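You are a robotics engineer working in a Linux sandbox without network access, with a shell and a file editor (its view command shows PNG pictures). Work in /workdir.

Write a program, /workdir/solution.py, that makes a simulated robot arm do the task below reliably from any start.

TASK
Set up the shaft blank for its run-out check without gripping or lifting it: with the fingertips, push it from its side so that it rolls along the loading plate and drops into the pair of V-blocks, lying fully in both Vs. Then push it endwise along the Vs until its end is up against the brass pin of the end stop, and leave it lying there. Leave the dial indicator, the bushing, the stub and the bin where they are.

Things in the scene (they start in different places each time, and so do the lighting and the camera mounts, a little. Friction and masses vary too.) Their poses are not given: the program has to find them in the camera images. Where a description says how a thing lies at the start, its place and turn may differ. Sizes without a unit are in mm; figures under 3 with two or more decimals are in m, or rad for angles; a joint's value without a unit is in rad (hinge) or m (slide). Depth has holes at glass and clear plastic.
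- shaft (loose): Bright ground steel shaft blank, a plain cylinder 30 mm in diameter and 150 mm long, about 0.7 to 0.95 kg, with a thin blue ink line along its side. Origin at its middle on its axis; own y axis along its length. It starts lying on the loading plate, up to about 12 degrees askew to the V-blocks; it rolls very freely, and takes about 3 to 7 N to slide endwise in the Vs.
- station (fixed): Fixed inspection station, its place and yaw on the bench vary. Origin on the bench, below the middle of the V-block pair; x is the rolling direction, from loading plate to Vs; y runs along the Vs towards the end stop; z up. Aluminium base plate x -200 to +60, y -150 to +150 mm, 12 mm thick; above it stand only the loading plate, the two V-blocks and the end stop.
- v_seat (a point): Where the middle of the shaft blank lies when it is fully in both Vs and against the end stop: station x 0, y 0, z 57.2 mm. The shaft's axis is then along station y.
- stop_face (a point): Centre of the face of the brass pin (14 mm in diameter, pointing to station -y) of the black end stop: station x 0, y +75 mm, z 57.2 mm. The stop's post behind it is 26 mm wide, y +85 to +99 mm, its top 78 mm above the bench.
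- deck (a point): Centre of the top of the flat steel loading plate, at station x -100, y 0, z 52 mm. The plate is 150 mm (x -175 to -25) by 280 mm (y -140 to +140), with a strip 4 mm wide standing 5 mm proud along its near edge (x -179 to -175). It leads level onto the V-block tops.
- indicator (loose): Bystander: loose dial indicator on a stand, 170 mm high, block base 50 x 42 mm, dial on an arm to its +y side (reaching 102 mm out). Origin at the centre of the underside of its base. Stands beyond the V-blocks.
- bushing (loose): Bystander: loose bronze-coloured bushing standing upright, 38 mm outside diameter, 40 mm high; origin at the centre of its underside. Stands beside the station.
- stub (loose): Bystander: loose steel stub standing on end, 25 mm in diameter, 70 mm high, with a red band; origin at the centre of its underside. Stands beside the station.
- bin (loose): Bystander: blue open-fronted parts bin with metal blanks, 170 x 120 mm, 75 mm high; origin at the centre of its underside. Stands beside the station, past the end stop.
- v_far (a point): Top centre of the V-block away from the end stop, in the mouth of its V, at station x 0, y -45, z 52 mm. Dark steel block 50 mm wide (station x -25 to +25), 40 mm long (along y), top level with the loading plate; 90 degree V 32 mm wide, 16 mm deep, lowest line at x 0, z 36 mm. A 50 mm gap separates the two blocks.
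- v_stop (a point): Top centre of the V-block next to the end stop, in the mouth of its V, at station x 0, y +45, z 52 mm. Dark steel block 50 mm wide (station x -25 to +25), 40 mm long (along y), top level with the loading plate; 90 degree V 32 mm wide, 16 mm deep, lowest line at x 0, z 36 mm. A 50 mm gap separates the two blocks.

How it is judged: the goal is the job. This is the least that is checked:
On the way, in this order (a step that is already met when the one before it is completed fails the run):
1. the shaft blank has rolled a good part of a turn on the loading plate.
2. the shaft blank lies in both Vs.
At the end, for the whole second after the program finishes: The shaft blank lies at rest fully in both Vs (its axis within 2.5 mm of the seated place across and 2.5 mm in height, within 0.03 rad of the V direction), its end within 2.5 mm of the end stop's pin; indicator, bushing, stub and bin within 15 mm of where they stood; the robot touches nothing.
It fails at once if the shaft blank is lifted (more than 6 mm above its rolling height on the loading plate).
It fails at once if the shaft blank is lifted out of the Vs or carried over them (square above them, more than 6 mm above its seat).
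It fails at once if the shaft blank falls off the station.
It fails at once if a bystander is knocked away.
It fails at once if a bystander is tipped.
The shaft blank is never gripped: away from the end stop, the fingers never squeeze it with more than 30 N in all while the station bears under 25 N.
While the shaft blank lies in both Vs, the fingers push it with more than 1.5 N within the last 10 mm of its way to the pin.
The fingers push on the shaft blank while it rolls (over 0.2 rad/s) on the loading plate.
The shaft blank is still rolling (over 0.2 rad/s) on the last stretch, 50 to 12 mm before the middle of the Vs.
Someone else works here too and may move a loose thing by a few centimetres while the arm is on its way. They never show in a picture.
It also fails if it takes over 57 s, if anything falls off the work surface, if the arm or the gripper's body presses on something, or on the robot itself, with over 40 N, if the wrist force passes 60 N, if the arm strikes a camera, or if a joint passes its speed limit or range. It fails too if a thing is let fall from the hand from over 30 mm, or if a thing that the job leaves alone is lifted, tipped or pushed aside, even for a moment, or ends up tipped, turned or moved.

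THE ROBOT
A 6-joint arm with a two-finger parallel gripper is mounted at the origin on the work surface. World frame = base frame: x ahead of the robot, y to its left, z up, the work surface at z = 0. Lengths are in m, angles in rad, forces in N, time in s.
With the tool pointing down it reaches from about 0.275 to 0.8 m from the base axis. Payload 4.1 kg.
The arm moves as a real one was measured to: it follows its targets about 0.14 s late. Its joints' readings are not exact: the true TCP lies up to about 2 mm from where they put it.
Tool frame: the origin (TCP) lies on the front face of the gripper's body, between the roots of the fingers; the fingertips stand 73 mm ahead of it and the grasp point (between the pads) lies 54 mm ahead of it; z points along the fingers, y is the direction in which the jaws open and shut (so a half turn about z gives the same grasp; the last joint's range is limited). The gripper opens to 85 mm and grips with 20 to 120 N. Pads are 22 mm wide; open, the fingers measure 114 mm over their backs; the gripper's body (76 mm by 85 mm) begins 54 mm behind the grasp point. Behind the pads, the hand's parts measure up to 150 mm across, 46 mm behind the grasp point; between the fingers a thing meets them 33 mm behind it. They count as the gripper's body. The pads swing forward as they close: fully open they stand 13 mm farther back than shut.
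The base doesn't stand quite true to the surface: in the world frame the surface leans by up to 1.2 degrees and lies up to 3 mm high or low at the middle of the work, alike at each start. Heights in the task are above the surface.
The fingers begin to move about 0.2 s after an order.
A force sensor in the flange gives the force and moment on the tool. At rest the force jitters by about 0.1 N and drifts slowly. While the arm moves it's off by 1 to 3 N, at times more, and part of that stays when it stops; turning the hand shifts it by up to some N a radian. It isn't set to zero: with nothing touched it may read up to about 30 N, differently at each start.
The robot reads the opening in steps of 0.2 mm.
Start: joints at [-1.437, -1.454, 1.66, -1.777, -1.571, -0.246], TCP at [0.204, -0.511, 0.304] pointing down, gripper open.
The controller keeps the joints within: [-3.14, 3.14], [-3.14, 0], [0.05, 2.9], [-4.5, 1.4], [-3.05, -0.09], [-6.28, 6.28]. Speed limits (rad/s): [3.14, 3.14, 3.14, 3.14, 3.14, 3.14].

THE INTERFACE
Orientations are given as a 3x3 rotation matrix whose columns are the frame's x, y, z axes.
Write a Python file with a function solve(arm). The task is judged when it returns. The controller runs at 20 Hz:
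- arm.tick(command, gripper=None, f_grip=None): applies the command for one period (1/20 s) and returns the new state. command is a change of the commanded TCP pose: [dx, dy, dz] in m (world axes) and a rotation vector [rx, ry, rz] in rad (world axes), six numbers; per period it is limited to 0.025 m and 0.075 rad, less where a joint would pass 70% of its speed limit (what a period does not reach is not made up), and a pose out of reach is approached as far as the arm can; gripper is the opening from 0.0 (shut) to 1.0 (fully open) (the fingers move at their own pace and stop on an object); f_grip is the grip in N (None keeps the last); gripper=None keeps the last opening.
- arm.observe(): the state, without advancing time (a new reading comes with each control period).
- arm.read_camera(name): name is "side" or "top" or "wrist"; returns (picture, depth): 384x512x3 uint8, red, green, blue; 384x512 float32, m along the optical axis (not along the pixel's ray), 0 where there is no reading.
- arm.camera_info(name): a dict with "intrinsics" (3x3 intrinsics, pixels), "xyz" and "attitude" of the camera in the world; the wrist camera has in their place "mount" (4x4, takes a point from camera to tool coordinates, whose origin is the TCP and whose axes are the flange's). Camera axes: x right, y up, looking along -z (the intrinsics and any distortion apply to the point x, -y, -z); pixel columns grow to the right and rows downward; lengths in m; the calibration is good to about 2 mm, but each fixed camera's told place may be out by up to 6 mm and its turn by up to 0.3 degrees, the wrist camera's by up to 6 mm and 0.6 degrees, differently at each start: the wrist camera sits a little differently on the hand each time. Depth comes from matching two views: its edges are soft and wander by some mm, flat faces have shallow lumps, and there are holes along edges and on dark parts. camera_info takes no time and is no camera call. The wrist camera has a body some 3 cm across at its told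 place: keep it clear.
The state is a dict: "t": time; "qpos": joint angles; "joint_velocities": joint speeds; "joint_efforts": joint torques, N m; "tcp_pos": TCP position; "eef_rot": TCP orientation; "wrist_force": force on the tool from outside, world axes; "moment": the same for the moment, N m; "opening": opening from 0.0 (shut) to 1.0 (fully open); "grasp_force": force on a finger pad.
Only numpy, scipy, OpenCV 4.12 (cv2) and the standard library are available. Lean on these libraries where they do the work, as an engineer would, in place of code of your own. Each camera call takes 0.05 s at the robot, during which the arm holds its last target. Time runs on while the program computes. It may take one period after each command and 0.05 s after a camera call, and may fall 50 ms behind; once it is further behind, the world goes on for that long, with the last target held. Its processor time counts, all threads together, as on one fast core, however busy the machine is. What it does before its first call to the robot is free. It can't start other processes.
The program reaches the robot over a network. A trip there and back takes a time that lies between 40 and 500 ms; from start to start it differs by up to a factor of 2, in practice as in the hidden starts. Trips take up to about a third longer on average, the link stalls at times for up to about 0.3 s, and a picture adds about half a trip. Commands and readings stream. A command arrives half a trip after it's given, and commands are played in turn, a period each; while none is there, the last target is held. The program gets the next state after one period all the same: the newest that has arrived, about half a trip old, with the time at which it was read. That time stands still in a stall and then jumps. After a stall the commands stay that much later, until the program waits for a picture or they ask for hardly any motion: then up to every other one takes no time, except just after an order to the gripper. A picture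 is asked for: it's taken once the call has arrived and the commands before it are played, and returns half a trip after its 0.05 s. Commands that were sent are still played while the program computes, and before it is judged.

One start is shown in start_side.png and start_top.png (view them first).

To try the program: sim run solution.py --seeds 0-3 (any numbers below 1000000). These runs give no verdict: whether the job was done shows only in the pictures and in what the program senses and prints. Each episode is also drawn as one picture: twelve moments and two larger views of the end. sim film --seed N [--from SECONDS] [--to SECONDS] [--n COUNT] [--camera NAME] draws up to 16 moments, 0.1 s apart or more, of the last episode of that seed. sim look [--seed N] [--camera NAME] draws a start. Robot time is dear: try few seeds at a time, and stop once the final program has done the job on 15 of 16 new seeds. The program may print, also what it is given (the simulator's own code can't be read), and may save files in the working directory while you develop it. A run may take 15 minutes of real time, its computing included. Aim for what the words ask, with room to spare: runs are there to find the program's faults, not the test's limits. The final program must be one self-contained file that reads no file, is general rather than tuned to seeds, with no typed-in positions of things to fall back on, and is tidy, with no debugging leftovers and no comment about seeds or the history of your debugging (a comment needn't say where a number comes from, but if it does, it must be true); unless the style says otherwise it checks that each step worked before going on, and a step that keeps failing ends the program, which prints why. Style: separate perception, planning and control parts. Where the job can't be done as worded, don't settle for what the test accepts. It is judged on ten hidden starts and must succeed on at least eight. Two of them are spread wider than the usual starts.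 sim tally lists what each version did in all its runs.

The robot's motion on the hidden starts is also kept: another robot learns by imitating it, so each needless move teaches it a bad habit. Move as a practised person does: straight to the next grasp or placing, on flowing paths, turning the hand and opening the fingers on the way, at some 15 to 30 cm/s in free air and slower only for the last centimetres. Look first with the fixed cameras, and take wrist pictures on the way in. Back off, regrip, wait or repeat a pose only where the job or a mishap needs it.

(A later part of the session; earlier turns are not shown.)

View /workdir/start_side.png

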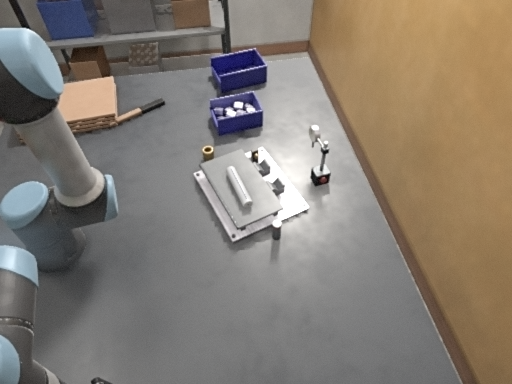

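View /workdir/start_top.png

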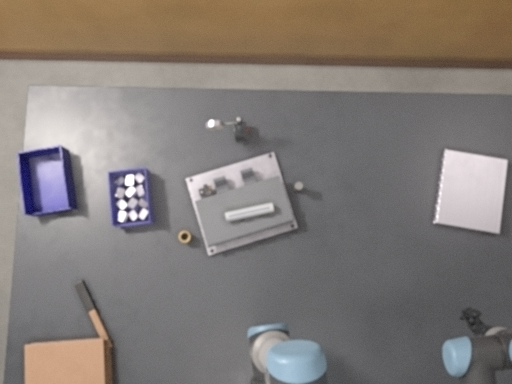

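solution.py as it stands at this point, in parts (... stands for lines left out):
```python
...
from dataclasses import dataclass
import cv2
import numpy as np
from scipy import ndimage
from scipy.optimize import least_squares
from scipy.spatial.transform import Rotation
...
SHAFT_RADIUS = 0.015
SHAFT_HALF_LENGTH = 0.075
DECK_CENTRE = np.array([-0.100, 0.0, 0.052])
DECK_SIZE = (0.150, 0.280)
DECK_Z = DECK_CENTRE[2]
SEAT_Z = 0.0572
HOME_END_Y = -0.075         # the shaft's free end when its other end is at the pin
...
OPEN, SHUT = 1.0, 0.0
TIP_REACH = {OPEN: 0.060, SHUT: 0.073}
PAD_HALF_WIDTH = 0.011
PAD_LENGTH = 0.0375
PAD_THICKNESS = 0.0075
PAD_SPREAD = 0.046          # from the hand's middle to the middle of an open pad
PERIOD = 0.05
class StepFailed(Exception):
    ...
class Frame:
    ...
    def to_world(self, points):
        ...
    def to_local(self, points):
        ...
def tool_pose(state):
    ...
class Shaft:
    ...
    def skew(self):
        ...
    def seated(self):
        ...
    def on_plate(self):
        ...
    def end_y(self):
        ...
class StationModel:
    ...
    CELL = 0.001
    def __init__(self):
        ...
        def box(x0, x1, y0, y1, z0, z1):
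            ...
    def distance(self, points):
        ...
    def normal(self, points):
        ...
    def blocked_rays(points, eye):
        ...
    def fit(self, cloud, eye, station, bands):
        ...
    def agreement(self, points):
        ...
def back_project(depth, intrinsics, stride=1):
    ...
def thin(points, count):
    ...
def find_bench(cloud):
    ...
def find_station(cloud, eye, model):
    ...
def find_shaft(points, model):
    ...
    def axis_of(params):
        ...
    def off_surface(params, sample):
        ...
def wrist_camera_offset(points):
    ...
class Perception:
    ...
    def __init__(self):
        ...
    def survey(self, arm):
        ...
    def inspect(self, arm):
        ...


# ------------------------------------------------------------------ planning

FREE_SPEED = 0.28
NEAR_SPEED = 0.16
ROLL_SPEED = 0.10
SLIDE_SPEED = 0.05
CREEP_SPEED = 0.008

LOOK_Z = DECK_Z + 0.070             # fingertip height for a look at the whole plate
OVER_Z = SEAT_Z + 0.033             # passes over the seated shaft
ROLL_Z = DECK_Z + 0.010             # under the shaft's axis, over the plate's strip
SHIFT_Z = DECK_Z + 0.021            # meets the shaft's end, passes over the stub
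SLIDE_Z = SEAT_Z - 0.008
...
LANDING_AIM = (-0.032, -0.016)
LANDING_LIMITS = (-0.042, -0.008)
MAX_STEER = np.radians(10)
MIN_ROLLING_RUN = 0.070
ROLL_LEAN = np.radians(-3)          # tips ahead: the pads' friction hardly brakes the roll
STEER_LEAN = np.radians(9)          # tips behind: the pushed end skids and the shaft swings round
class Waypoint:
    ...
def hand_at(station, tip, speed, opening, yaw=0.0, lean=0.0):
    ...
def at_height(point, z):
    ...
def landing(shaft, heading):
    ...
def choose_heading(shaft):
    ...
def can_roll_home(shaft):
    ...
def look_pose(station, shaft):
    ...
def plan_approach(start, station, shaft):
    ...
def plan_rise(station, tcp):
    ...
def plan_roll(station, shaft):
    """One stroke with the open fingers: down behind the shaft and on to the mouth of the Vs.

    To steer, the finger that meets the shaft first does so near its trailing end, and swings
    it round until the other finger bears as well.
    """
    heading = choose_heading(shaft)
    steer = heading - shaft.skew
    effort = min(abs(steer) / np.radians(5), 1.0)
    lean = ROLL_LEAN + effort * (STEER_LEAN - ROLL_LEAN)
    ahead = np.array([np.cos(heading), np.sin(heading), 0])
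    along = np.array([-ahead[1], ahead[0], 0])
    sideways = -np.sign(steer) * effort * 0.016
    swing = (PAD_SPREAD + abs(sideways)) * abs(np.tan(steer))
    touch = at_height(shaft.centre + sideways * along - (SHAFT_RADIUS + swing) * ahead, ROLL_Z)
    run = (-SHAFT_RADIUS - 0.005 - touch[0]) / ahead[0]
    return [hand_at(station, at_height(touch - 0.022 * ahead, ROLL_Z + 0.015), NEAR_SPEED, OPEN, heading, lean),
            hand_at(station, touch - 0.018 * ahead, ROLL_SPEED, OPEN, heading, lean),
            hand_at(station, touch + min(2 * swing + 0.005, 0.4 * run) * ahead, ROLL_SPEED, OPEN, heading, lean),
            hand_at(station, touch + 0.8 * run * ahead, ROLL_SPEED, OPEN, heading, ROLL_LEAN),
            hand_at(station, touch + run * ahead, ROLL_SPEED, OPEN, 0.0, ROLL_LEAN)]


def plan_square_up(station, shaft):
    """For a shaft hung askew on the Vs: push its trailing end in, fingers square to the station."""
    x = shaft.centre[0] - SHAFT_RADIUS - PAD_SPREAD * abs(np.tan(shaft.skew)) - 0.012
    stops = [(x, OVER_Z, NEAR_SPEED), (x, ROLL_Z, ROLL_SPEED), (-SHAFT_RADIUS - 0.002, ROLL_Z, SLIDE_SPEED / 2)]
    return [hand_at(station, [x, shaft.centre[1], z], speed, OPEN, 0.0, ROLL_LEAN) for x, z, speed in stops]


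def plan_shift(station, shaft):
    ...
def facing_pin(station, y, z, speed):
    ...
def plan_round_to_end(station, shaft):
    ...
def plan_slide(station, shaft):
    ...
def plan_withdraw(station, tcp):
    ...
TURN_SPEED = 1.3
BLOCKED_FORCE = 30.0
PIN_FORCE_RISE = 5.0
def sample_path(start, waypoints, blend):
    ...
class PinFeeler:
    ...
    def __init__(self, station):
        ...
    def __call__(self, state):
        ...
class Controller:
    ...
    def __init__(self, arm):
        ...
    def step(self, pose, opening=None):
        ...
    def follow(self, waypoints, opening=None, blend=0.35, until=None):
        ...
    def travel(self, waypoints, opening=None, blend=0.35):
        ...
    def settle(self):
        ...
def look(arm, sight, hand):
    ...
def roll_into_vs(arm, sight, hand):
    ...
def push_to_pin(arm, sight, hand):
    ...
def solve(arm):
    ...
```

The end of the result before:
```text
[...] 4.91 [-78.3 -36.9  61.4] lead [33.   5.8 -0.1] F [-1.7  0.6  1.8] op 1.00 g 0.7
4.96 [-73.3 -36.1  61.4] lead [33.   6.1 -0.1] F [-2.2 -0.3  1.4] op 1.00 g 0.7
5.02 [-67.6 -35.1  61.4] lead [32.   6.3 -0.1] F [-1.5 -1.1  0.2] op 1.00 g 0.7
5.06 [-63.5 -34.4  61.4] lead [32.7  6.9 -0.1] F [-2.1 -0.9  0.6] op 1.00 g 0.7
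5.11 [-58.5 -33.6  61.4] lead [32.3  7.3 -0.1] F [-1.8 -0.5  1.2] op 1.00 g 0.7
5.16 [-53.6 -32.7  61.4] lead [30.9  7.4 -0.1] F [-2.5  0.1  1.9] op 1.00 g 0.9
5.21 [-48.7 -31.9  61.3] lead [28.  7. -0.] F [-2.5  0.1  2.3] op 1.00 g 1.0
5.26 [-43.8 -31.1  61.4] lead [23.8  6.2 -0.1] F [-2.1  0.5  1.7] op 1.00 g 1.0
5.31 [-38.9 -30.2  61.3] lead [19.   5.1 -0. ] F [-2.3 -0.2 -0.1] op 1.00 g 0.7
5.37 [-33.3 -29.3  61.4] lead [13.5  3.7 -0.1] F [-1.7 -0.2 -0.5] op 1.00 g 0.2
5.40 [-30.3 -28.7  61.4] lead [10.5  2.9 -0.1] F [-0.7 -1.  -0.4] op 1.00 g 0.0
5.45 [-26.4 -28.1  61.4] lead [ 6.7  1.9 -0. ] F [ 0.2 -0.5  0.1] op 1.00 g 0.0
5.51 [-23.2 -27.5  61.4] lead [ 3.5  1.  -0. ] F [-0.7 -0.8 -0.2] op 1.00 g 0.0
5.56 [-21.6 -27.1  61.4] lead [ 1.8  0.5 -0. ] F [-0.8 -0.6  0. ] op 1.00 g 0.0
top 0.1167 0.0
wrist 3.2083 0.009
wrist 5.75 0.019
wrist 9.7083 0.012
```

```bash
cd /workdir; python3 - <<'E'
s=open("solution.py").read()
a=s.index("    effort = min(abs(steer)"); b=s.index("def plan_square_up")
s=s[:a]+'''    effort = [0, np.radians(8)]
    lean = np.interp(abs(steer), effort, [ROLL_LEAN, STEER_LEAN])
    speed = np.interp(abs(steer), effort, [TOUCH_SPEED, ROLL_SPEED])
    sideways = np.interp(steer, np.radians([-2, 2]), [0.016, -0.016])
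    ahead = np.array([np.cos(heading), np.sin(heading), 0])
    along = np.array([-ahead[1], ahead[0], 0])
    swing = (PAD_SPREAD + abs(sideways)) * abs(np.tan(steer))
    touch = at_height(shaft.centre + sideways * along - (SHAFT_RADIUS + swing) * ahead, ROLL_Z)
    run = (-SHAFT_RADIUS - 0.005 - touch[0]) / ahead[0]
    return [hand_at(station, at_height(touch - 0.02 * ahead, ROLL_Z + 0.015), NEAR_SPEED, OPEN, heading, lean),
            hand_at(station, touch - 0.18 * speed * ahead, ROLL_SPEED, OPEN, heading, lean),
            hand_at(station, touch + min(2 * swing + 0.005, 0.4 * run) * ahead, speed, OPEN, heading, lean),
            hand_at(station, touch + 0.8 * run * ahead, ROLL_SPEED, OPEN, heading, ROLL_LEAN),
            hand_at(station, touch + run * ahead, ROLL_SPEED, OPEN, 0.0, ROLL_LEAN)]


'''+s[b:]
s=s.replace("SLIDE_SPEED = 0.05\n","TOUCH_SPEED = 0.06\nSLIDE_SPEED = 0.05\n")
s=s.replace('''    it round until the other finger bears as well.
''','''    it round until the other finger bears as well. A brisker touch and more lean swing it further.
''')
open("solution.py","w").write(s)
E
cat > f1.py <<'E'

# force the shift branch, and give a stale first estimate
MAX_STEER=0.0; LANDING_LIMITS=(-.034,-.014)
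_sv=Perception.survey
def _sv2(self,arm):
    _sv(self,arm); self.shaft.centre+= [0.03,0.03,0] if self.shaft.skew<0 else [-0.03,0.03,0]
Perception.survey=_sv2
E
cat > f2.py <<'E'

# stop the first roll short, unsteered
MAX_STEER=0.0; LANDING_LIMITS=(-.06,0)
_pr=plan_roll; _n=[0]
def plan_roll(st,sh):
    _n[0]+=1
    if _n[0]>1: return _pr(st,sh)
    w=_pr(st,sh); a,b=w[2],w[3]; d=b.tcp.pos-a.tcp.pos; d/=np.linalg.norm(d)
    x=st.to_local(b.tcp.pos)[0]
    return w[:3]+[Waypoint(Frame(b.tcp.rot,b.tcp.pos+d*(-0.056-x)),.03)]
E
cat solution.py f1.py devtail.py > dev1.py; cat solution.py f2.py devtail.py > dev2.py
(sim run dev1.py --seeds 5; sim run dev1.py --seeds 9; sim run dev2.py --seeds 13;  sim run dev2.py --seeds 20) | grep -v "^1 run"
```

```text
seed 5: ran (16.11 s, 0.28 s of it while the program computed)
  peaks (forces smoothed over 0.04 s; joint_speed as a share of its limit): {'wrist_N': 24.25, 'joint_speed': 0.47}
  printed:
    survey t=0.12 st [541.5  55.5   1.6] yaw -12.4 shaft [-85.6   0.3  64.1] skew -12.4 pitch 0.3 nat -19 head -12.4 land -19
    inspect t=3.64 st [543.9  55.7   0.1] yaw -13.3 shaft [-118.   -31.8   66.8] skew -10.4 pitch -0.0 nat -54 head -10.4 land -54
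    inspect t=7.88 st [543.2  54.7   0.2] yaw -13.3 shaft [-111.7   -1.4   66.8] skew -10.3 pitch -0.0 nat -22 head -10.3 land -22
    inspect t=10.52 st [544.5  57.    0.7] yaw -13.1 shaft [ -0.1 -21.5  57. ] skew 0.0 pitch 0.1 SEATED
    inspect t=14.71 st [545.9  57.6   0.8] yaw -13.5 shaft [ 0.3 -0.5 56.9] skew 0.2 pitch -0.1 SEATED
    Done: the shaft lies in both Vs, measured gap to the pin 0.5 mm.
    log 385480 off [-4.1 -2.5 -2.6]
seed 5 drawn, picture: /workdir/pics/film_44_5.png
seed 9: ran (14.54 s, 0.11 s of it while the program computed)
  peaks (forces smoothed over 0.04 s; joint_speed as a share of its limit): {'wrist_N': 18.07, 'joint_speed': 0.43}
  printed:
    survey t=0.23 st [651.6 -73.8  -4.5] yaw 15.5 shaft [-118.6   10.8   63.4] skew 10.0 pitch 2.5 nat 32 head 10.0 land 32
    inspect t=3.06 st [646.1 -74.1  -0.5] yaw 15.1 shaft [-87.8 -16.9  66.7] skew 9.8 pitch 0.0 nat -2 head 9.8 land -2
    inspect t=6.82 st [645.7 -74.4  -0.4] yaw 15.3 shaft [-84.2 -40.3  66.7] skew 9.5 pitch 0.0 nat -26 head 9.5 land -26
    inspect t=8.93 st [645.7 -72.8  -0.9] yaw 14.9 shaft [ -0.2 -25.1  56.8] skew 0.0 pitch 0.0 SEATED
    inspect t=13.21 st [645.6 -71.6  -0.3] yaw 15.4 shaft [ 0.   0.3 57.1] skew -0.3 pitch 0.1 SEATED
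    Done: the shaft lies in both Vs, measured gap to the pin -0.3 mm.
    log 385994 off [-0.3 -3.4  2. ]
seed 9 drawn, picture: /workdir/pics/film_45_9.png
seed 13: ran (18.42 s, 0.25 s of it while the program computed)
  peaks (forces smoothed over 0.04 s; joint_speed as a share of its limit): {'wrist_N': 21.47, 'joint_speed': 0.46}
  printed:
    survey t=0.27 st [634.7 168.5   3.2] yaw -14.0 shaft [-116.2  -13.8   62.7] skew -12.6 pitch 1.8 nat -40 head -12.6 land -40
    inspect t=3.97 st [630.2 165.8   1.3] yaw -14.4 shaft [-116.8  -15.2   66.8] skew -11.4 pitch -0.0 nat -39 head -11.4 land -39
    inspect t=8.20 st [630.7 166.5   1.5] yaw -14.5 shaft [-28.1 -33.6  66.7] skew -11.5 pitch -0.1 nat -39 head -11.5 land -39
    inspect t=8.40 st [630.4 166.5   1.6] yaw -14.5 shaft [-27.8 -33.3  66.6] skew -11.4 pitch -0.2 nat -39 head -11.4 land -39
    inspect t=8.54 st [630.4 166.6   1.5] yaw -14.5 shaft [-27.8 -33.8  66.7] skew -11.4 pitch -0.1 nat -39 head -11.4 land -39
    inspect t=9.64 st [629.7 166.1   1.4] yaw -14.4 shaft [-27.5 -33.3  66.7] skew -11.5 pitch -0.1 nat -39 head -11.5 land -39
    inspect t=12.48 st [631.3 166.8   1.5] yaw -14.5 shaft [ -0.1 -36.2  56.8] skew 0.0 pitch 0.0 SEATED
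    inspect t=17.04 st [632.8 168.4   2.4] yaw -14.6 shaft [-0.3 -0.2 56.9] skew 0.2 pitch 0.0 SEATED
    Done: the shaft lies in both Vs, measured gap to the pin 0.2 mm.
    log 409930 off [-0.3 -4.   3.3]
seed 13 drawn, picture: /workdir/pics/film_46_13.png
seed 20: ran (16.89 s, 0.17 s of it while the program computed)
  peaks (forces smoothed over 0.04 s; joint_speed as a share of its limit): {'wrist_N': 18.1, 'joint_speed': 0.45}
  printed:
    survey t=0.25 st [614.5 -26.9   3.7] yaw 1.7 shaft [-103.2  -41.    63.4] skew 9.3 pitch 2.0 nat -24 head 9.3 land -24
    inspect t=3.29 st [616.  -20.1  -1.5] yaw 0.6 shaft [-101.5  -40.8   66.7] skew 11.2 pitch -0.1 nat -21 head 11.2 land -21
    inspect t=6.93 st [616.4 -19.7  -0.6] yaw 0.6 shaft [-28.7 -25.4  66.5] skew 11.2 pitch 0.0 nat -20 head 11.2 land -20
    inspect t=7.10 st [616.1 -19.8  -0.6] yaw 0.6 shaft [-28.4 -25.4  66.5] skew 11.2 pitch -0.0 nat -20 head 11.2 land -20
    inspect t=7.27 st [616.1 -19.8  -0.6] yaw 0.6 shaft [-28.2 -25.3  66.5] skew 11.2 pitch 0.0 nat -20 head 11.2 land -20
    inspect t=8.47 st [615.1 -19.9  -0.9] yaw 0.6 shaft [-28.1 -25.   66.5] skew 11.4 pitch -0.0 nat -19 head 11.4 land -19
    inspect t=11.32 st [616.7 -19.5  -0.4] yaw 0.6 shaft [  0.1 -20.3  56.8] skew 0.0 pitch 0.0 SEATED
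    inspect t=15.49 st [617.2 -20.1  -0.7] yaw 0.7 shaft [-0.  -0.1 56.8] skew -0.1 pitch -0.0 SEATED
    Done: the shaft lies in both Vs, measured gap to the pin 0.1 mm.
    log 408014 off [-0.8 -1.4  2.9]
seed 20 drawn, picture: /workdir/pics/film_47_20.png
```

View /workdir/pics/film_44_5.png

```bash
cd /workdir; cat solution.py; cat > t5.py <<'E'
import pickle,glob
from solution import *
np.set_printoptions(precision=1,suppress=True,linewidth=170)
m=StationModel()
for f in sorted(glob.glob("data/start*.pkl")):
    d=pickle.load(open(f,"rb")); o=[]
    for n in("top","side"):
        i=d[n+"_info"]; c=Frame(i["attitude"],i["xyz"]); C=c.to_world(back_project(d[n][1],i["intrinsics"]))
        st=find_station(C,c.pos,m)
        if st is None: o.append("NONE"); continue
        sh=find_shaft(st.to_local(C),m); o+= [st.pos*1e3,round(m.agreement(st.to_local(C)),2),None if sh is None else sh.centre*1e3]
    print(*o)
E
python3 t5.py
```

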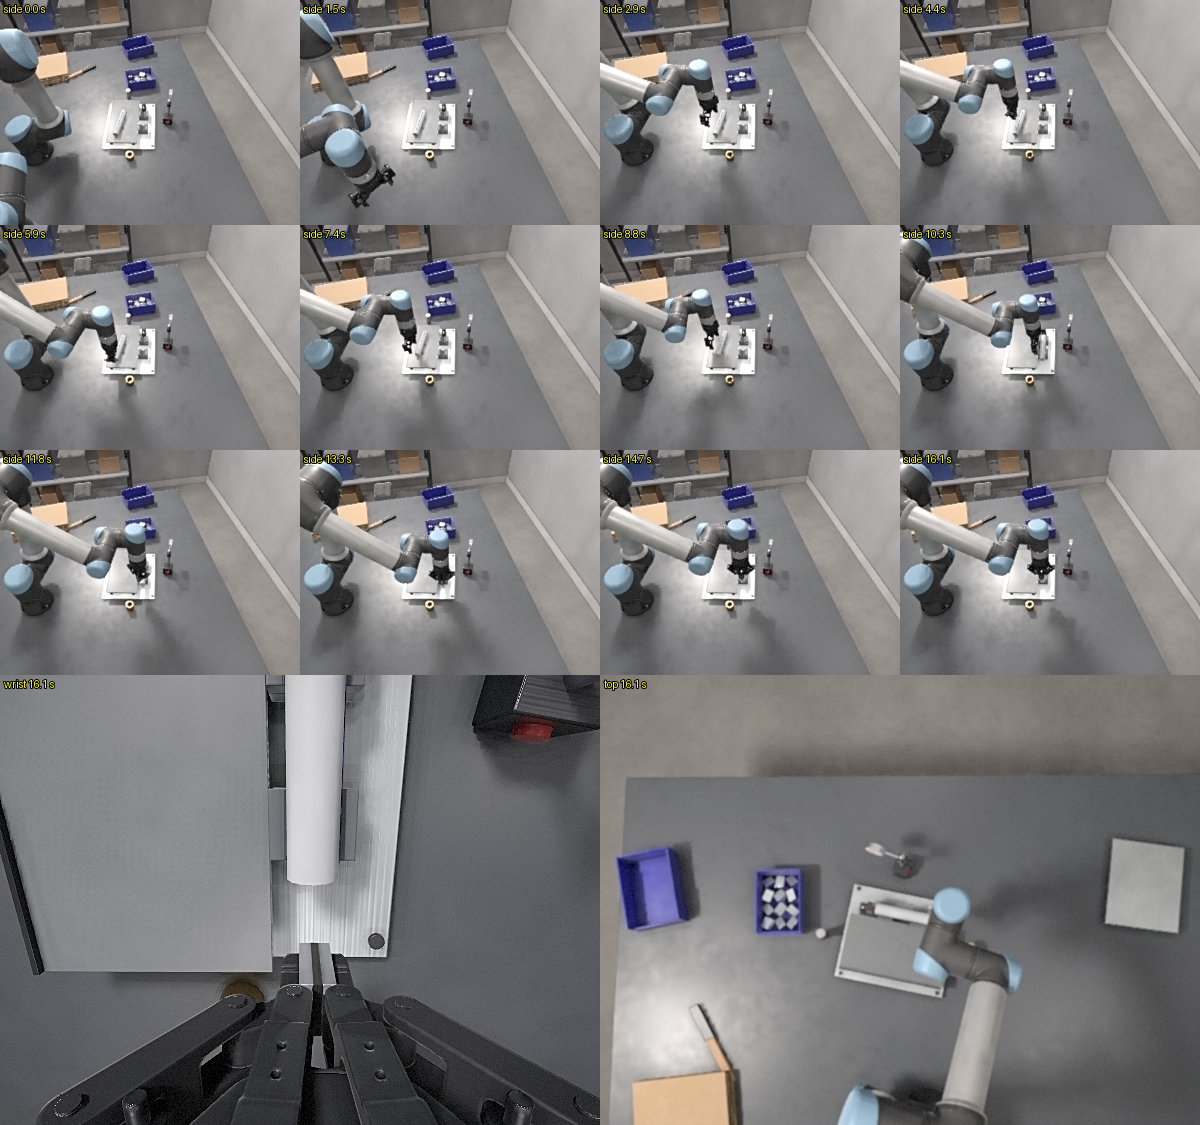

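```text
"""Roll a shaft blank into a pair of V-blocks, then push it endwise up to the end stop.

Perception fits a model of the station, and a cylinder, to depth pictures. Planning turns
those into waypoints for the fingertips. Control streams smoothed paths under a force guard.
Lengths are in m and, unless named otherwise, in the station's frame.
"""
from dataclasses import dataclass

import cv2
import numpy as np
from scipy import ndimage
from scipy.optimize import least_squares
from scipy.spatial.transform import Rotation

# Shaft and station.
SHAFT_RADIUS = 0.015
SHAFT_HALF_LENGTH = 0.075
DECK_CENTRE = np.array([-0.100, 0.0, 0.052])
DECK_SIZE = (0.150, 0.280)
DECK_Z = DECK_CENTRE[2]
SEAT_Z = 0.0572
HOME_END_Y = -0.075         # the shaft's free end when its other end is at the pin

# Hand, in the tool frame.
OPEN, SHUT = 1.0, 0.0
TIP_REACH = {OPEN: 0.060, SHUT: 0.073}
PAD_HALF_WIDTH = 0.011
PAD_LENGTH = 0.0375
PAD_THICKNESS = 0.0075
PAD_SPREAD = 0.046          # from the hand's middle to the middle of an open pad

PERIOD = 0.05


class StepFailed(Exception):
    """A step could not be completed; the message says why."""


@dataclass
class Frame:
    rot: np.ndarray
    pos: np.ndarray

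    def to_world(self, points):
        return np.asarray(points) @ self.rot.T + self.pos

    def to_local(self, points):
        return (np.asarray(points) - self.pos) @ self.rot


def tool_pose(state):
    return Frame(state["eef_rot"], state["tcp_pos"])


# ---------------------------------------------------------------- perception

@dataclass
class Shaft:
    centre: np.ndarray
    axis: np.ndarray        # unit vector, towards the end stop

    @property
    def skew(self):
        """Angle from station x to the direction in which the shaft rolls."""
        return np.arctan2(-self.axis[0], self.axis[1])

    @property
    def seated(self):
        return (abs(self.centre[0]) < 0.002 and abs(self.centre[2] - SEAT_Z) < 0.002
                and np.hypot(self.axis[0], self.axis[2]) < 0.025)

    @property
    def on_plate(self):
        return self.centre[0] < -0.03

    @property
    def end_y(self):
        """Station y of the end that points away from the stop."""
        return self.centre[1] - SHAFT_HALF_LENGTH


class StationModel:
    """Signed distance field of the station and the bench under it, on a 1 mm grid."""

    CELL = 0.001

    def __init__(self):
        x, y, z = np.ogrid[-230.5:91, -180.5:181, -20.5:101]
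        self.corner = np.array([x.min(), y.min(), z.min()]) * self.CELL

        def box(x0, x1, y0, y1, z0, z1):
            return (x > x0) & (x < x1) & (y > y0) & (y < y1) & (z > z0) & (z < z1)

        base = box(-200, 60, -150, 150, 0, 12) | (z < 0)
        deck = box(-175, -25, -140, 140, 42, 52) | box(-179, -175, -140, 140, 42, 57)
        blocks = (box(-25, 25, 25, 65, 0, 52) | box(-25, 25, -65, -25, 0, 52)) & (z < 36 + abs(x))
        pin = (y > 75) & (y < 85) & (np.hypot(x, z - 57.2) < 7)
        solid = base | deck | blocks | pin | box(-13, 13, 85, 99, 0, 78)
        edt = ndimage.distance_transform_edt
        cells = np.where(solid, 0.5 - edt(solid), edt(~solid) - 0.5).astype(np.float32)
        self.field = cells * self.CELL
        self.normals = np.stack(np.gradient(ndimage.gaussian_filter(cells, 1.0)), axis=-1)

    def distance(self, points):
        index = (points - self.corner) / self.CELL
        return ndimage.map_coordinates(self.field, index.T, order=1, cval=1.0)

    def normal(self, points):
        index = ((points - self.corner) / self.CELL).round().astype(int)
        return self.normals[tuple(np.clip(index, 0, np.array(self.field.shape) - 1).T)]

    @staticmethod
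    def blocked_rays(points, eye):
        """Rays seen to pass the loading plate that the model's plate would stop.

        Returns where they cross the plate, the (negative) distance to its nearest edge,
        and that edge's normal.
        """
        rays = points[points[:, 2] < DECK_Z - 0.012] - eye
        crossings = eye + rays * (DECK_Z - eye[2]) / rays[:, 2:]
        offsets = (crossings - DECK_CENTRE)[:, :2]
        outside = np.abs(offsets) - np.divide(DECK_SIZE, 2)
        distance, side = outside.max(axis=1), outside.argmax(axis=1)
        normal = np.eye(3)[side] * np.sign(np.take_along_axis(offsets, side[:, None], axis=1))
        blocked = distance < 0
        return crossings[blocked], distance[blocked], normal[blocked]

    def fit(self, cloud, eye, station, bands):
        """Refine the station's frame from a cloud seen from `eye`: one robust step per inlier band."""
        offsets = station.to_local(cloud) - DECK_CENTRE
        on_deck = np.all(np.abs(offsets) < [0.06, 0.125, 0.02], axis=1)
        if on_deck.any():
            station = Frame(station.rot, station.to_world([0, 0, np.median(offsets[on_deck, 2])]))
        damping = np.diag([1, 1, 1, 0.01, 0.01, 0.01])
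        for band in bands:
            points = station.to_local(cloud)
            surface = points, self.distance(points), self.normal(points)
            outline = self.blocked_rays(points, station.to_local(eye))
            points, distance, normal = map(np.concatenate, zip(surface, outline))
            weight = np.clip(1 - (distance / band) ** 2, 0, None)
            jac = np.hstack([normal, np.cross(points, normal)]) * weight[:, None]
            step = np.linalg.solve(jac.T @ jac + damping, jac.T @ (distance * weight))
            station = Frame(station.rot @ Rotation.from_rotvec(step[3:]).as_matrix(),
                            station.to_world(step[:3]))
        return station

    def agreement(self, points):
        """Share of the points that lie on the model, in the part of the station that fits worst."""
        x, y = points[:, 0], np.abs(points[:, 1])
        on_model = np.abs(self.distance(points)) < 0.005
        parts = [(x > -0.17) & (x < -0.03) & (y < 0.14),
                 (x > 0.03) & (x < 0.06) & (y < 0.15),
                 (np.abs(x) < 0.02) & (y > 0.03) & (y < 0.06)]
        return min(on_model[part].sum() / max(part.sum(), 10) for part in parts)


def back_project(depth, intrinsics, stride=1):
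    """Depth picture to points in the camera's frame."""
    rows, cols = np.multiply(np.nonzero(depth[::stride, ::stride]), stride)
    z = depth[rows, cols]
    x = (cols - intrinsics[0, 2]) / intrinsics[0, 0] * z
    y = (rows - intrinsics[1, 2]) / intrinsics[1, 1] * z
    return np.column_stack([x, -y, -z])


def thin(points, count):
    return points[::max(1, len(points) // count)]


def find_bench(cloud):
    """Frame whose xy plane is the work surface."""
    design = np.column_stack([cloud[:, :2], np.ones(len(cloud))])
    plane = np.zeros(3)
    for band in (0.03, 0.012, 0.006, 0.005):
        near = np.abs(design @ plane - cloud[:, 2]) < band
        plane = np.linalg.lstsq(design[near], cloud[near, 2], rcond=None)[0]
    return Frame(Rotation.from_rotvec([plane[1], -plane[0], 0]).as_matrix(), np.array([0, 0, plane[2]]))


def find_station(cloud, eye, model):
    """Try the model, both ways round, on every raised patch of about the loading plate's size."""
    cell, reach = 0.005, 1.0
    cloud = cloud[np.hypot(cloud[:, 0], cloud[:, 1]) < reach - 0.02]
    bench = find_bench(thin(cloud, 10000))
    points = bench.to_local(cloud)
    raised = points[(points[:, 2] > DECK_Z - 0.01) & (points[:, 2] < DECK_Z + 0.04)]
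    mask = np.zeros((round(2 * reach / cell),) * 2, np.uint8)
    mask[tuple(((raised[:, 1::-1] + reach) / cell).round().astype(int).T)] = 1
    mask = cv2.morphologyEx(mask, cv2.MORPH_CLOSE, np.ones((3, 3), np.uint8))
    mask = cv2.morphologyEx(mask, cv2.MORPH_OPEN, cv2.getStructuringElement(cv2.MORPH_ELLIPSE, (17, 17)))

    best, best_score = None, 0.5
    for contour in cv2.findContours(mask, cv2.RETR_EXTERNAL, cv2.CHAIN_APPROX_SIMPLE)[0]:
        centre, size, angle = cv2.minAreaRect(contour)
        if not np.allclose(np.sort(size) * cell, DECK_SIZE, atol=0.06):
            continue
        middle = bench.to_world([*(np.array(centre) * cell - reach), 0])
        near = thin(cloud[np.linalg.norm(cloud - middle, axis=1) < 0.24], 5000)
        yaw = angle if size[0] < size[1] else angle + 90
        for turn in (yaw, yaw + 180):
            rot = bench.rot @ Rotation.from_euler("z", turn, degrees=True).as_matrix()
            guess = Frame(rot, middle - DECK_CENTRE[0] * rot[:, 0])
            station = model.fit(near, eye, guess, [0.015] * 5 + [0.008] * 4)
            score = model.agreement(station.to_local(near))
            if score > best_score:
                best, best_score = station, score
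    return best


def find_shaft(points, model):
    """Fit the cylinder to the largest thing that lies on the station; None if there is none."""
    low, high = np.array([-0.18, -0.16, DECK_Z + 0.009]), np.array([0.04, 0.16, DECK_Z + 0.04])
    points = points[np.all((points > low) & (points < high), axis=1)]
    points = points[model.distance(points) > 0.005]
    if len(points) < 60:
        return None
    cells = tuple(((points - low)[:, :2] / 0.005).astype(int).T)
    mask = np.zeros((45, 65), bool)
    mask[cells] = True
    labels = ndimage.label(mask)[0][cells]
    points = points[labels == np.bincount(labels).argmax()]
    mean = points.mean(axis=0)

    def axis_of(params):
        direction = np.array([params[2], 1.0, params[3]])
        return np.array([params[0], mean[1], params[1]]), direction / np.linalg.norm(direction)

    def off_surface(params, sample):
        origin, axis = axis_of(params)
        return np.linalg.norm(np.cross(sample - origin, axis), axis=1) - SHAFT_RADIUS

    guess = [mean[0], mean[2] - 0.011, np.polyfit(points[:, 1], points[:, 0], 1)[0], 0.0]
    params = least_squares(off_surface, guess, args=(thin(points, 600),), loss="cauchy",
                           f_scale=0.001, x_scale=[1, 1, 20, 20], max_nfev=25).x
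    origin, axis = axis_of(params)
    on_surface = np.abs(off_surface(params, points)) < 0.003
    if on_surface.mean() < 0.5:
        return None
    near_end, far_end = np.percentile((points[on_surface] - origin) @ axis, [0.2, 99.8])
    length = far_end - near_end
    if not 0.05 < length < 0.17:
        return None
    # With the hand turned along the shaft, its far end is outside the wrist camera's view.
    # Soft edges in the depth picture take about 1 mm off an end.
    middle = (near_end + far_end) / 2 if length > 0.135 else near_end - 0.001 + SHAFT_HALF_LENGTH
    return Shaft(origin + middle * axis, axis)


def wrist_camera_offset(points):
    """Shift that puts the open pads, as seen in the tool frame, where they are known to be."""
    points = points[(np.abs(points[:, 0]) < 0.025) & (np.abs(np.abs(points[:, 1]) - PAD_SPREAD) < 0.02)]
    pads = points[(points[:, 2] > 0.030) & (points[:, 2] < 0.052)]
    left, right = pads[pads[:, 1] > 0, 1], pads[pads[:, 1] < 0, 1]
    if min(len(left), len(right)) < 100:
        raise StepFailed("the wrist camera does not see the finger pads")
    dx = PAD_HALF_WIDTH - np.percentile(pads[:, 0], 85)                 # front edges
    dy = -(np.percentile(left, 25) + np.percentile(right, 75)) / 2      # inner faces
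    x, y, z = (points + [dx, dy, 0]).T
    root_z = TIP_REACH[OPEN] - PAD_LENGTH
    roots = z[(x > 0) & (x < 0.008) & (np.abs(np.abs(y) - PAD_SPREAD) < 0.002) & (np.abs(z - root_z) < 0.008)]
    return np.array([dx, dy, root_z - np.median(roots) if len(roots) >= 10 else 0.0])


class Perception:
    """Keeps the latest estimates of the station's frame and of the shaft in it."""

    def __init__(self):
        self.model = StationModel()
        self.camera_offset = None
        self.station = None
        self.shaft = None

    def survey(self, arm):
        """First estimate, from a fixed camera."""
        for name in ("top", "side", "top"):
            info = arm.camera_info(name)
            camera = Frame(info["attitude"], info["xyz"])
            cloud = camera.to_world(back_project(arm.read_camera(name)[1], info["intrinsics"]))
            self.station = find_station(cloud, camera.pos, self.model)
            if self.station is not None:
                self.shaft = find_shaft(self.station.to_local(cloud), self.model)
                if self.shaft is not None:
                    return
        raise StepFailed("the fixed cameras do not show the station with the shaft on it")

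    def inspect(self, arm):
        """Close look with the wrist camera. The first one needs the fingers open."""
        info = arm.camera_info("wrist")
        mount = Frame(info["mount"][:3, :3], info["mount"][:3, 3])
        for _ in range(3):
            depth = arm.read_camera("wrist")[1]
            tool = tool_pose(arm.observe())
            if self.camera_offset is None:
                self.camera_offset = wrist_camera_offset(mount.to_world(back_project(depth, info["intrinsics"])))
            seen = mount.to_world(back_project(depth, info["intrinsics"], stride=2)) + self.camera_offset
            on_hand = (seen[:, 0] < PAD_HALF_WIDTH + 0.003) & (seen[:, 2] < TIP_REACH[SHUT] + 0.003)
            cloud, eye = tool.to_world(seen[~on_hand]), tool.to_world(mount.pos + self.camera_offset)
            station = self.model.fit(thin(cloud, 6000), eye, self.station, [0.015] * 5 + [0.006] * 5 + [0.003] * 4)
            shaft = find_shaft(station.to_local(cloud), self.model)
            if shaft is not None and np.linalg.norm(station.pos - self.station.pos) < 0.03:
                self.station, self.shaft = station, shaft
                return
        raise StepFailed("the wrist camera does not show the shaft on the station")


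# ------------------------------------------------------------------ planning

FREE_SPEED = 0.28
NEAR_SPEED = 0.16
ROLL_SPEED = 0.10
TOUCH_SPEED = 0.06
SLIDE_SPEED = 0.05
CREEP_SPEED = 0.008

LOOK_Z = DECK_Z + 0.070             # fingertip height for a look at the whole plate
OVER_Z = SEAT_Z + 0.033             # passes over the seated shaft
ROLL_Z = DECK_Z + 0.010             # under the shaft's axis, over the plate's strip
SHIFT_Z = DECK_Z + 0.021            # meets the shaft's end, passes over the stub
SLIDE_Z = SEAT_Z - 0.008

# Where along the Vs the shaft's middle may drop in: clear of the pin, and into both blocks.
LANDING_AIM = (-0.032, -0.016)
LANDING_LIMITS = (-0.042, -0.008)
MAX_STEER = np.radians(10)
MIN_ROLLING_RUN = 0.070
ROLL_LEAN = np.radians(-3)          # tips ahead: the pads' friction hardly brakes the roll
STEER_LEAN = np.radians(9)          # tips behind: the pushed end skids and the shaft swings round


@dataclass
class Waypoint:
    tcp: Frame
    speed: float        # on the way to it


def hand_at(station, tip, speed, opening, yaw=0.0, lean=0.0):
    """Waypoint that puts the front edge of the fingertips at `tip`, facing along `yaw`."""
    rot = station.rot @ Rotation.from_euler("ZYX", [yaw, lean, np.pi]).as_matrix()
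    return Waypoint(Frame(rot, station.to_world(tip) - rot @ [PAD_HALF_WIDTH, 0, TIP_REACH[opening]]), speed)


def at_height(point, z):
    return np.array([point[0], point[1], z])


def landing(shaft, heading):
    """Station y at which the shaft's middle reaches the Vs if it rolls along `heading`."""
    return shaft.centre[1] - shaft.centre[0] * np.tan(heading)


def choose_heading(shaft):
    """Direction to roll in: the shaft's own, unless it has to be steered towards the Vs."""
    run = max(-shaft.centre[0], 0.01)
    aims = np.arctan((np.array(LANDING_AIM) - shaft.centre[1]) / run)
    limit = np.clip((run - MIN_ROLLING_RUN) / SHAFT_HALF_LENGTH, 0, MAX_STEER)
    return shaft.skew + np.clip(np.clip(shaft.skew, *aims) - shaft.skew, -limit, limit)


def can_roll_home(shaft):
    return LANDING_LIMITS[0] < landing(shaft, choose_heading(shaft)) < LANDING_LIMITS[1]


def look_pose(station, shaft):
    tip = at_height(shaft.centre - [0.04, 0, 0], LOOK_Z)
    return hand_at(station, tip, FREE_SPEED, OPEN, choose_heading(shaft))


def plan_approach(start, station, shaft):
    """Across the bench, high and well away from the robot's base, and down to the look pose."""
    goal = look_pose(station, shaft)
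    via = start.pos + 0.65 * (goal.tcp.pos - start.pos)
    via[:2] *= max(1.0, 0.38 / np.hypot(*via[:2]))
    via[2] = max(via[2], start.pos[2] - 0.04)
    turn = Rotation.from_matrix(goal.tcp.rot @ start.rot.T) ** 0.7
    return [Waypoint(Frame(turn.as_matrix() @ start.rot, via), FREE_SPEED), goal]


def plan_rise(station, tcp):
    """Straight up until the fingers, open or shut, are clear of the shaft."""
    above = at_height(station.to_local(tcp.pos), LOOK_Z + TIP_REACH[OPEN])
    return [Waypoint(Frame(tcp.rot, station.to_world(above)), NEAR_SPEED)]


def plan_roll(station, shaft):
    """One stroke with the open fingers: down behind the shaft and on to the mouth of the Vs.

    To steer, the finger that meets the shaft first does so near its trailing end, and swings
    it round until the other finger bears as well. A brisker touch and more lean swing it further.
    """
    heading = choose_heading(shaft)
    steer = heading - shaft.skew
    effort = [0, np.radians(8)]
    lean = np.interp(abs(steer), effort, [ROLL_LEAN, STEER_LEAN])
    speed = np.interp(abs(steer), effort, [TOUCH_SPEED, ROLL_SPEED])
    sideways = np.interp(steer, np.radians([-2, 2]), [0.016, -0.016])
    ahead = np.array([np.cos(heading), np.sin(heading), 0])
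    along = np.array([-ahead[1], ahead[0], 0])
    swing = (PAD_SPREAD + abs(sideways)) * abs(np.tan(steer))
    touch = at_height(shaft.centre + sideways * along - (SHAFT_RADIUS + swing) * ahead, ROLL_Z)
    run = (-SHAFT_RADIUS - 0.005 - touch[0]) / ahead[0]
    return [hand_at(station, at_height(touch - 0.02 * ahead, ROLL_Z + 0.015), NEAR_SPEED, OPEN, heading, lean),
            hand_at(station, touch - 0.18 * speed * ahead, ROLL_SPEED, OPEN, heading, lean),
            hand_at(station, touch + min(2 * swing + 0.005, 0.4 * run) * ahead, speed, OPEN, heading, lean),
            hand_at(station, touch + 0.8 * run * ahead, ROLL_SPEED, OPEN, heading, ROLL_LEAN),
            hand_at(station, touch + run * ahead, ROLL_SPEED, OPEN, 0.0, ROLL_LEAN)]


def plan_square_up(station, shaft):
    """For a shaft hung askew on the Vs: push its trailing end in, fingers square to the station."""
    x = shaft.centre[0] - SHAFT_RADIUS - PAD_SPREAD * abs(np.tan(shaft.skew)) - 0.012
    stops = [(x, OVER_Z, NEAR_SPEED), (x, ROLL_Z, ROLL_SPEED), (-SHAFT_RADIUS - 0.002, ROLL_Z, SLIDE_SPEED / 2)]
    return [hand_at(station, [x, shaft.centre[1], z], speed, OPEN, 0.0, ROLL_LEAN) for x, z, speed in stops]


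def plan_shift(station, shaft):
    """Slide the shaft endwise on the plate to where rolling takes it into both Vs."""
    shift = (np.mean(LANDING_AIM) - landing(shaft, shaft.skew)) * np.cos(shaft.skew)
    way = np.sign(shift) * shaft.axis
    front = PAD_HALF_WIDTH * np.cross(shaft.axis, [0, 0, 1])
    touch = shaft.centre + front - (SHAFT_HALF_LENGTH + PAD_THICKNESS) * way
    stops = [(-0.018, LOOK_Z - 0.012, ROLL_SPEED), (-0.016, SHIFT_Z, ROLL_SPEED),
             (abs(shift), SHIFT_Z, SLIDE_SPEED), (abs(shift) - 0.008, SHIFT_Z + 0.004, SLIDE_SPEED)]
    return [hand_at(station, at_height(touch + travel * way, z), speed, SHUT, shaft.skew)
            for travel, z, speed in stops]


def facing_pin(station, y, z, speed):
    """Waypoint with the shut fingertips in line with the Vs, their edges towards the pin."""
    return hand_at(station, [0, y, z], speed, SHUT, np.pi / 2)


def plan_round_to_end(station, shaft):
    """From behind the seated shaft to above its free end, turning the hand on the way."""
    return [hand_at(station, [-0.024, shaft.centre[1] - 0.018, OVER_Z], NEAR_SPEED, SHUT, 0.2),
            hand_at(station, [0, shaft.end_y - 0.015, OVER_Z], NEAR_SPEED, SHUT, np.pi / 2 - 0.25)]


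def plan_slide(station, shaft):
    """Down behind the shaft's end and along the Vs, the last millimetres slowly, aiming past the pin."""
    return [facing_pin(station, min(shaft.end_y, HOME_END_Y) - 0.014, SLIDE_Z, NEAR_SPEED),
            facing_pin(station, HOME_END_Y - 0.002, SLIDE_Z, SLIDE_SPEED),
            facing_pin(station, HOME_END_Y + 0.0035, SLIDE_Z, CREEP_SPEED)]


def plan_withdraw(station, tcp):
    """Back off from the shaft's end and rise clear."""
    y = station.to_local(tcp.pos)[1] + PAD_HALF_WIDTH
    return [facing_pin(station, y - 0.012, SLIDE_Z + 0.002, ROLL_SPEED),
            facing_pin(station, y - 0.016, LOOK_Z - 0.01, NEAR_SPEED)]


# ------------------------------------------------------------------- control

TURN_SPEED = 1.3
BLOCKED_FORCE = 30.0
PIN_FORCE_RISE = 5.0


def sample_path(start, waypoints, blend):
    """Poses one period apart along the waypoints, with corners and ends smoothed over `blend` s."""
    turns = Rotation.from_matrix([point.tcp.rot @ start.rot.T for point in waypoints]).as_rotvec()
    knots = np.vstack([np.r_[start.pos, 0, 0, 0], np.hstack([[point.tcp.pos for point in waypoints], turns])])
    legs = np.diff(knots, axis=0)
    durations = np.maximum(np.linalg.norm(legs[:, :3], axis=1) / [point.speed for point in waypoints],
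                           np.linalg.norm(legs[:, 3:], axis=1) / TURN_SPEED)
    knot_times = np.r_[0, np.cumsum(durations)]
    times = np.arange(PERIOD - blend / 2, knot_times[-1] + blend / 2, PERIOD)
    window = np.hanning(21)
    spread = times[:, None] + np.linspace(-blend / 2, blend / 2, len(window))
    path = np.column_stack([np.interp(spread, knot_times, column) @ window / window.sum() for column in knots.T])
    return [Frame(Rotation.from_rotvec(row[3:]).as_matrix() @ start.rot, row[:3]) for row in path]


class PinFeeler:
    """Tells when the push rises above the sliding force measured just short of the pin."""

    def __init__(self, station):
        self.station = station
        self.sliding = None

    def __call__(self, state):
        tip = self.station.to_local(tool_pose(state).to_world([PAD_HALF_WIDTH, 0, TIP_REACH[SHUT]]))
        push = -state["wrist_force"] @ self.station.rot[:, 1]
        if self.sliding is None and np.allclose(tip, [0, HOME_END_Y, SLIDE_Z], atol=0.002):
            self.sliding = push
        return self.sliding is not None and push > self.sliding + PIN_FORCE_RISE


class Controller:
    """Streams paths to the arm and keeps track of the commanded pose."""

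    def __init__(self, arm):
        self.arm = arm
        self.target = tool_pose(arm.observe())

    def step(self, pose, opening=None):
        turn = Rotation.from_matrix(pose.rot @ self.target.rot.T).as_rotvec()
        state = self.arm.tick(np.r_[pose.pos - self.target.pos, turn], gripper=opening)
        self.target = pose
        return state

    def follow(self, waypoints, opening=None, blend=0.35, until=None):
        """Run along the waypoints, or until `until(state)`. If blocked, give way and return False."""
        rest_force = self.arm.observe()["wrist_force"]
        for pose in sample_path(self.target, waypoints, blend):
            state = self.step(pose, opening)
            opening = None
            if np.linalg.norm(state["wrist_force"] - rest_force) > BLOCKED_FORCE:
                for back in sample_path(self.target, [Waypoint(tool_pose(state), FREE_SPEED)], 2 * PERIOD):
                    self.step(back)
                return False
            if until is not None and until(state):
                break
        return True

    def travel(self, waypoints, opening=None, blend=0.35):
        """A move on which nothing should be touched."""
        if not self.follow(waypoints, opening, blend):
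            raise StepFailed("the hand met something in its way")

    def settle(self):
        """Let the arm catch up with its target, so that a picture matches the pose that is read."""
        state = self.arm.observe()
        for _ in range(30):
            if np.linalg.norm(state["tcp_pos"] - self.target.pos) < 0.003:
                return
            state = self.step(self.target)
        self.target = tool_pose(state)


# ---------------------------------------------------------------------- task

def look(arm, sight, hand):
    hand.settle()
    sight.inspect(arm)
    return sight.station, sight.shaft


def roll_into_vs(arm, sight, hand):
    """Starts at the look pose; ends with the shaft seen seated."""
    for _ in range(4):
        station, shaft = look(arm, sight, hand)
        if shaft.seated:
            return
        if shaft.on_plate and not can_roll_home(shaft):
            hand.follow(plan_shift(station, shaft), SHUT)
        else:
            hand.follow((plan_roll if shaft.on_plate else plan_square_up)(station, shaft), blend=0.3)
            for _ in range(3):      # the shaft may still be rocking into its seat
                if look(arm, sight, hand)[1].seated:
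                    return
        hand.travel(plan_rise(station, hand.target) + [look_pose(sight.station, sight.shaft)], OPEN)
    raise StepFailed("the shaft does not settle in both Vs")


def push_to_pin(arm, sight, hand):
    """Ends with the hand clear and the shaft seen seated at the pin."""
    station, shaft = sight.station, sight.shaft
    lead_in = plan_round_to_end(station, shaft)
    for _ in range(3):
        hand.follow(lead_in + plan_slide(station, shaft), SHUT, until=PinFeeler(station))
        hand.travel(plan_withdraw(station, hand.target), blend=0.25)
        station, shaft = look(arm, sight, hand)
        if not shaft.seated:
            raise StepFailed("the shaft left its seat in the Vs while it was pushed")
        if shaft.end_y > HOME_END_Y - 0.0015:
            return
        lead_in = [facing_pin(station, shaft.end_y - 0.015, OVER_Z, NEAR_SPEED)]
    raise StepFailed("the shaft stays short of the end stop")


def solve(arm):
    sight = Perception()
    hand = Controller(arm)
    try:
        sight.survey(arm)
        hand.travel(plan_approach(hand.target, sight.station, sight.shaft), blend=0.8)
        roll_into_vs(arm, sight, hand)
        push_to_pin(arm, sight, hand)
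    except StepFailed as reason:
        print(f"Stopped: {reason}.")
    else:
        gap = 1000 * (HOME_END_Y - sight.shaft.end_y)
        print(f"Done: the shaft lies in both Vs, measured gap to the pin {gap:.1f} mm.")
[695.9 -71.7   6. ] 0.77 [-92.1 -24.5  65.3] [697.  -63.8  -3.7] 0.83 [-93.5 -17.1  65.8]
[599.7 -97.    3.6] 0.75 [-116.7  -28.5   63.1] [602.8 -91.2  -2.6] 0.84 [-115.5  -29.9   66.3]
[648.  165.5   6.8] 0.76 [-108.8  -26.9   62.4] [657.1 149.6   2.5] 0.82 [-106.9  -29.8   66.8]
[582.8  46.6   0.3] 0.81 [-83.5 -18.   63.8] [576.6  48.4  -0.4] 0.82 [-82.8 -15.5  66.9]
[610.  116.3   3.8] 0.81 [-107.5  -15.1   63.9] [606.5 121.8   4.2] 0.83 [-106.7  -14.3   66. ]
[616.    3.1  -4.1] 0.73 [-94.  -33.5  64.7] [617.3   3.4   1.2] 0.83 [-93.2 -26.3  64.4]
[570.1 -15.7   0.7] 0.8 [-100.1  -12.5   63. ] [570.3 -11.    2.5] 0.84 [-100.3  -15.6   66.7]
[595.5 -65.3   0.7] 0.72 [-114.1  -14.2   65.1] [604.4 -65.2   6.3] 0.84 [-114.2  -15.5   66.1]
[547.6 176.7   2.9] 0.73 [-97.8 -39.5  64.5] [547.6 174.4   2.3] 0.81 [-94.4 -41.8  65.1]
[541.6  56.4   1.7] 0.78 [-114.9  -31.8   63.8] [542.6  57.6   4.2] 0.82 [-118.2  -26.1   65.3]
[651.8 -73.1  -4.3] 0.74 [-90.  -14.1  63.2] [641.1 -67.1  -3.7] 0.84 [-88.5 -14.7  65.5]
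[571.4  36.3   3.2] 0.75 [-92.6 -36.1  64.2] [577.4  38.3   3.4] 0.83 [-92.6 -41.2  66.1]
[566.7  78.3  -1.6] 0.77 [-103.1  -34.6   64.3] [559.   78.5   4.4] 0.82 [-102.3  -33.3   65.9]
[507.1  42.6  -4.9] 0.72 [-76.9 -26.3  61.7] [505.8  49.    2.8] 0.82 [-76.8 -23.8  66.2]
[493.2 119.6   4.8] 0.75 [-92.2 -21.4  63.2] [485.3 122.2   2.1] 0.82 [-91.5 -16.8  65.6]
[ 501.5 -124.4    6.3] 0.79 [-89.  -25.7  62.7] [ 503.8 -128.6   -1. ] 0.84 [-92.  -25.7  66.3]
[614.5 103.    4.3] 0.78 [-91.  -11.5  66.2] [603.8  98.4  -3.5] 0.81 [-91.5 -17.2  66.4]
[515.4 128.5   1.9] 0.74 [-80.6 -35.3  64.8] [515.  123.5   3. ] 0.82 [-81.6 -29.3  65.9]
[614.2 -26.8   3.3] 0.78 [-102.5  -39.7   65.5] [619.  -23.5  -2. ] 0.85 [-102.4  -37.7   64. ]
[610.7 135.1  -1.8] 0.76 [-106.   -22.1   64.8] [608.1 128.3   4.8] 0.82 [-106.   -18.5   64.9]
[636.3 169.8   3. ] 0.75 [-118.   -15.3   63. ] [625.5 165.7   7.3] 0.82 [-116.9  -13.8   64.6]
[ 578.  -145.7    0.2] 0.72 [-96.3 -37.6  64. ] [ 578.2 -137.1    1.2] 0.84 [-96.1 -37.3  66.2]
[ 609.2 -148.3    6.2] 0.76 [-76.9 -22.2  63.2] [ 615.3 -139.3   -1.6] 0.84 [-75.7 -22.7  65.4]
[ 685.3 -125.8   -2.6] 0.74 [-110.8  -30.4   62.4] [ 691.1 -134.6    2.6] 0.84 [-110.9  -30.5   65.8]
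```

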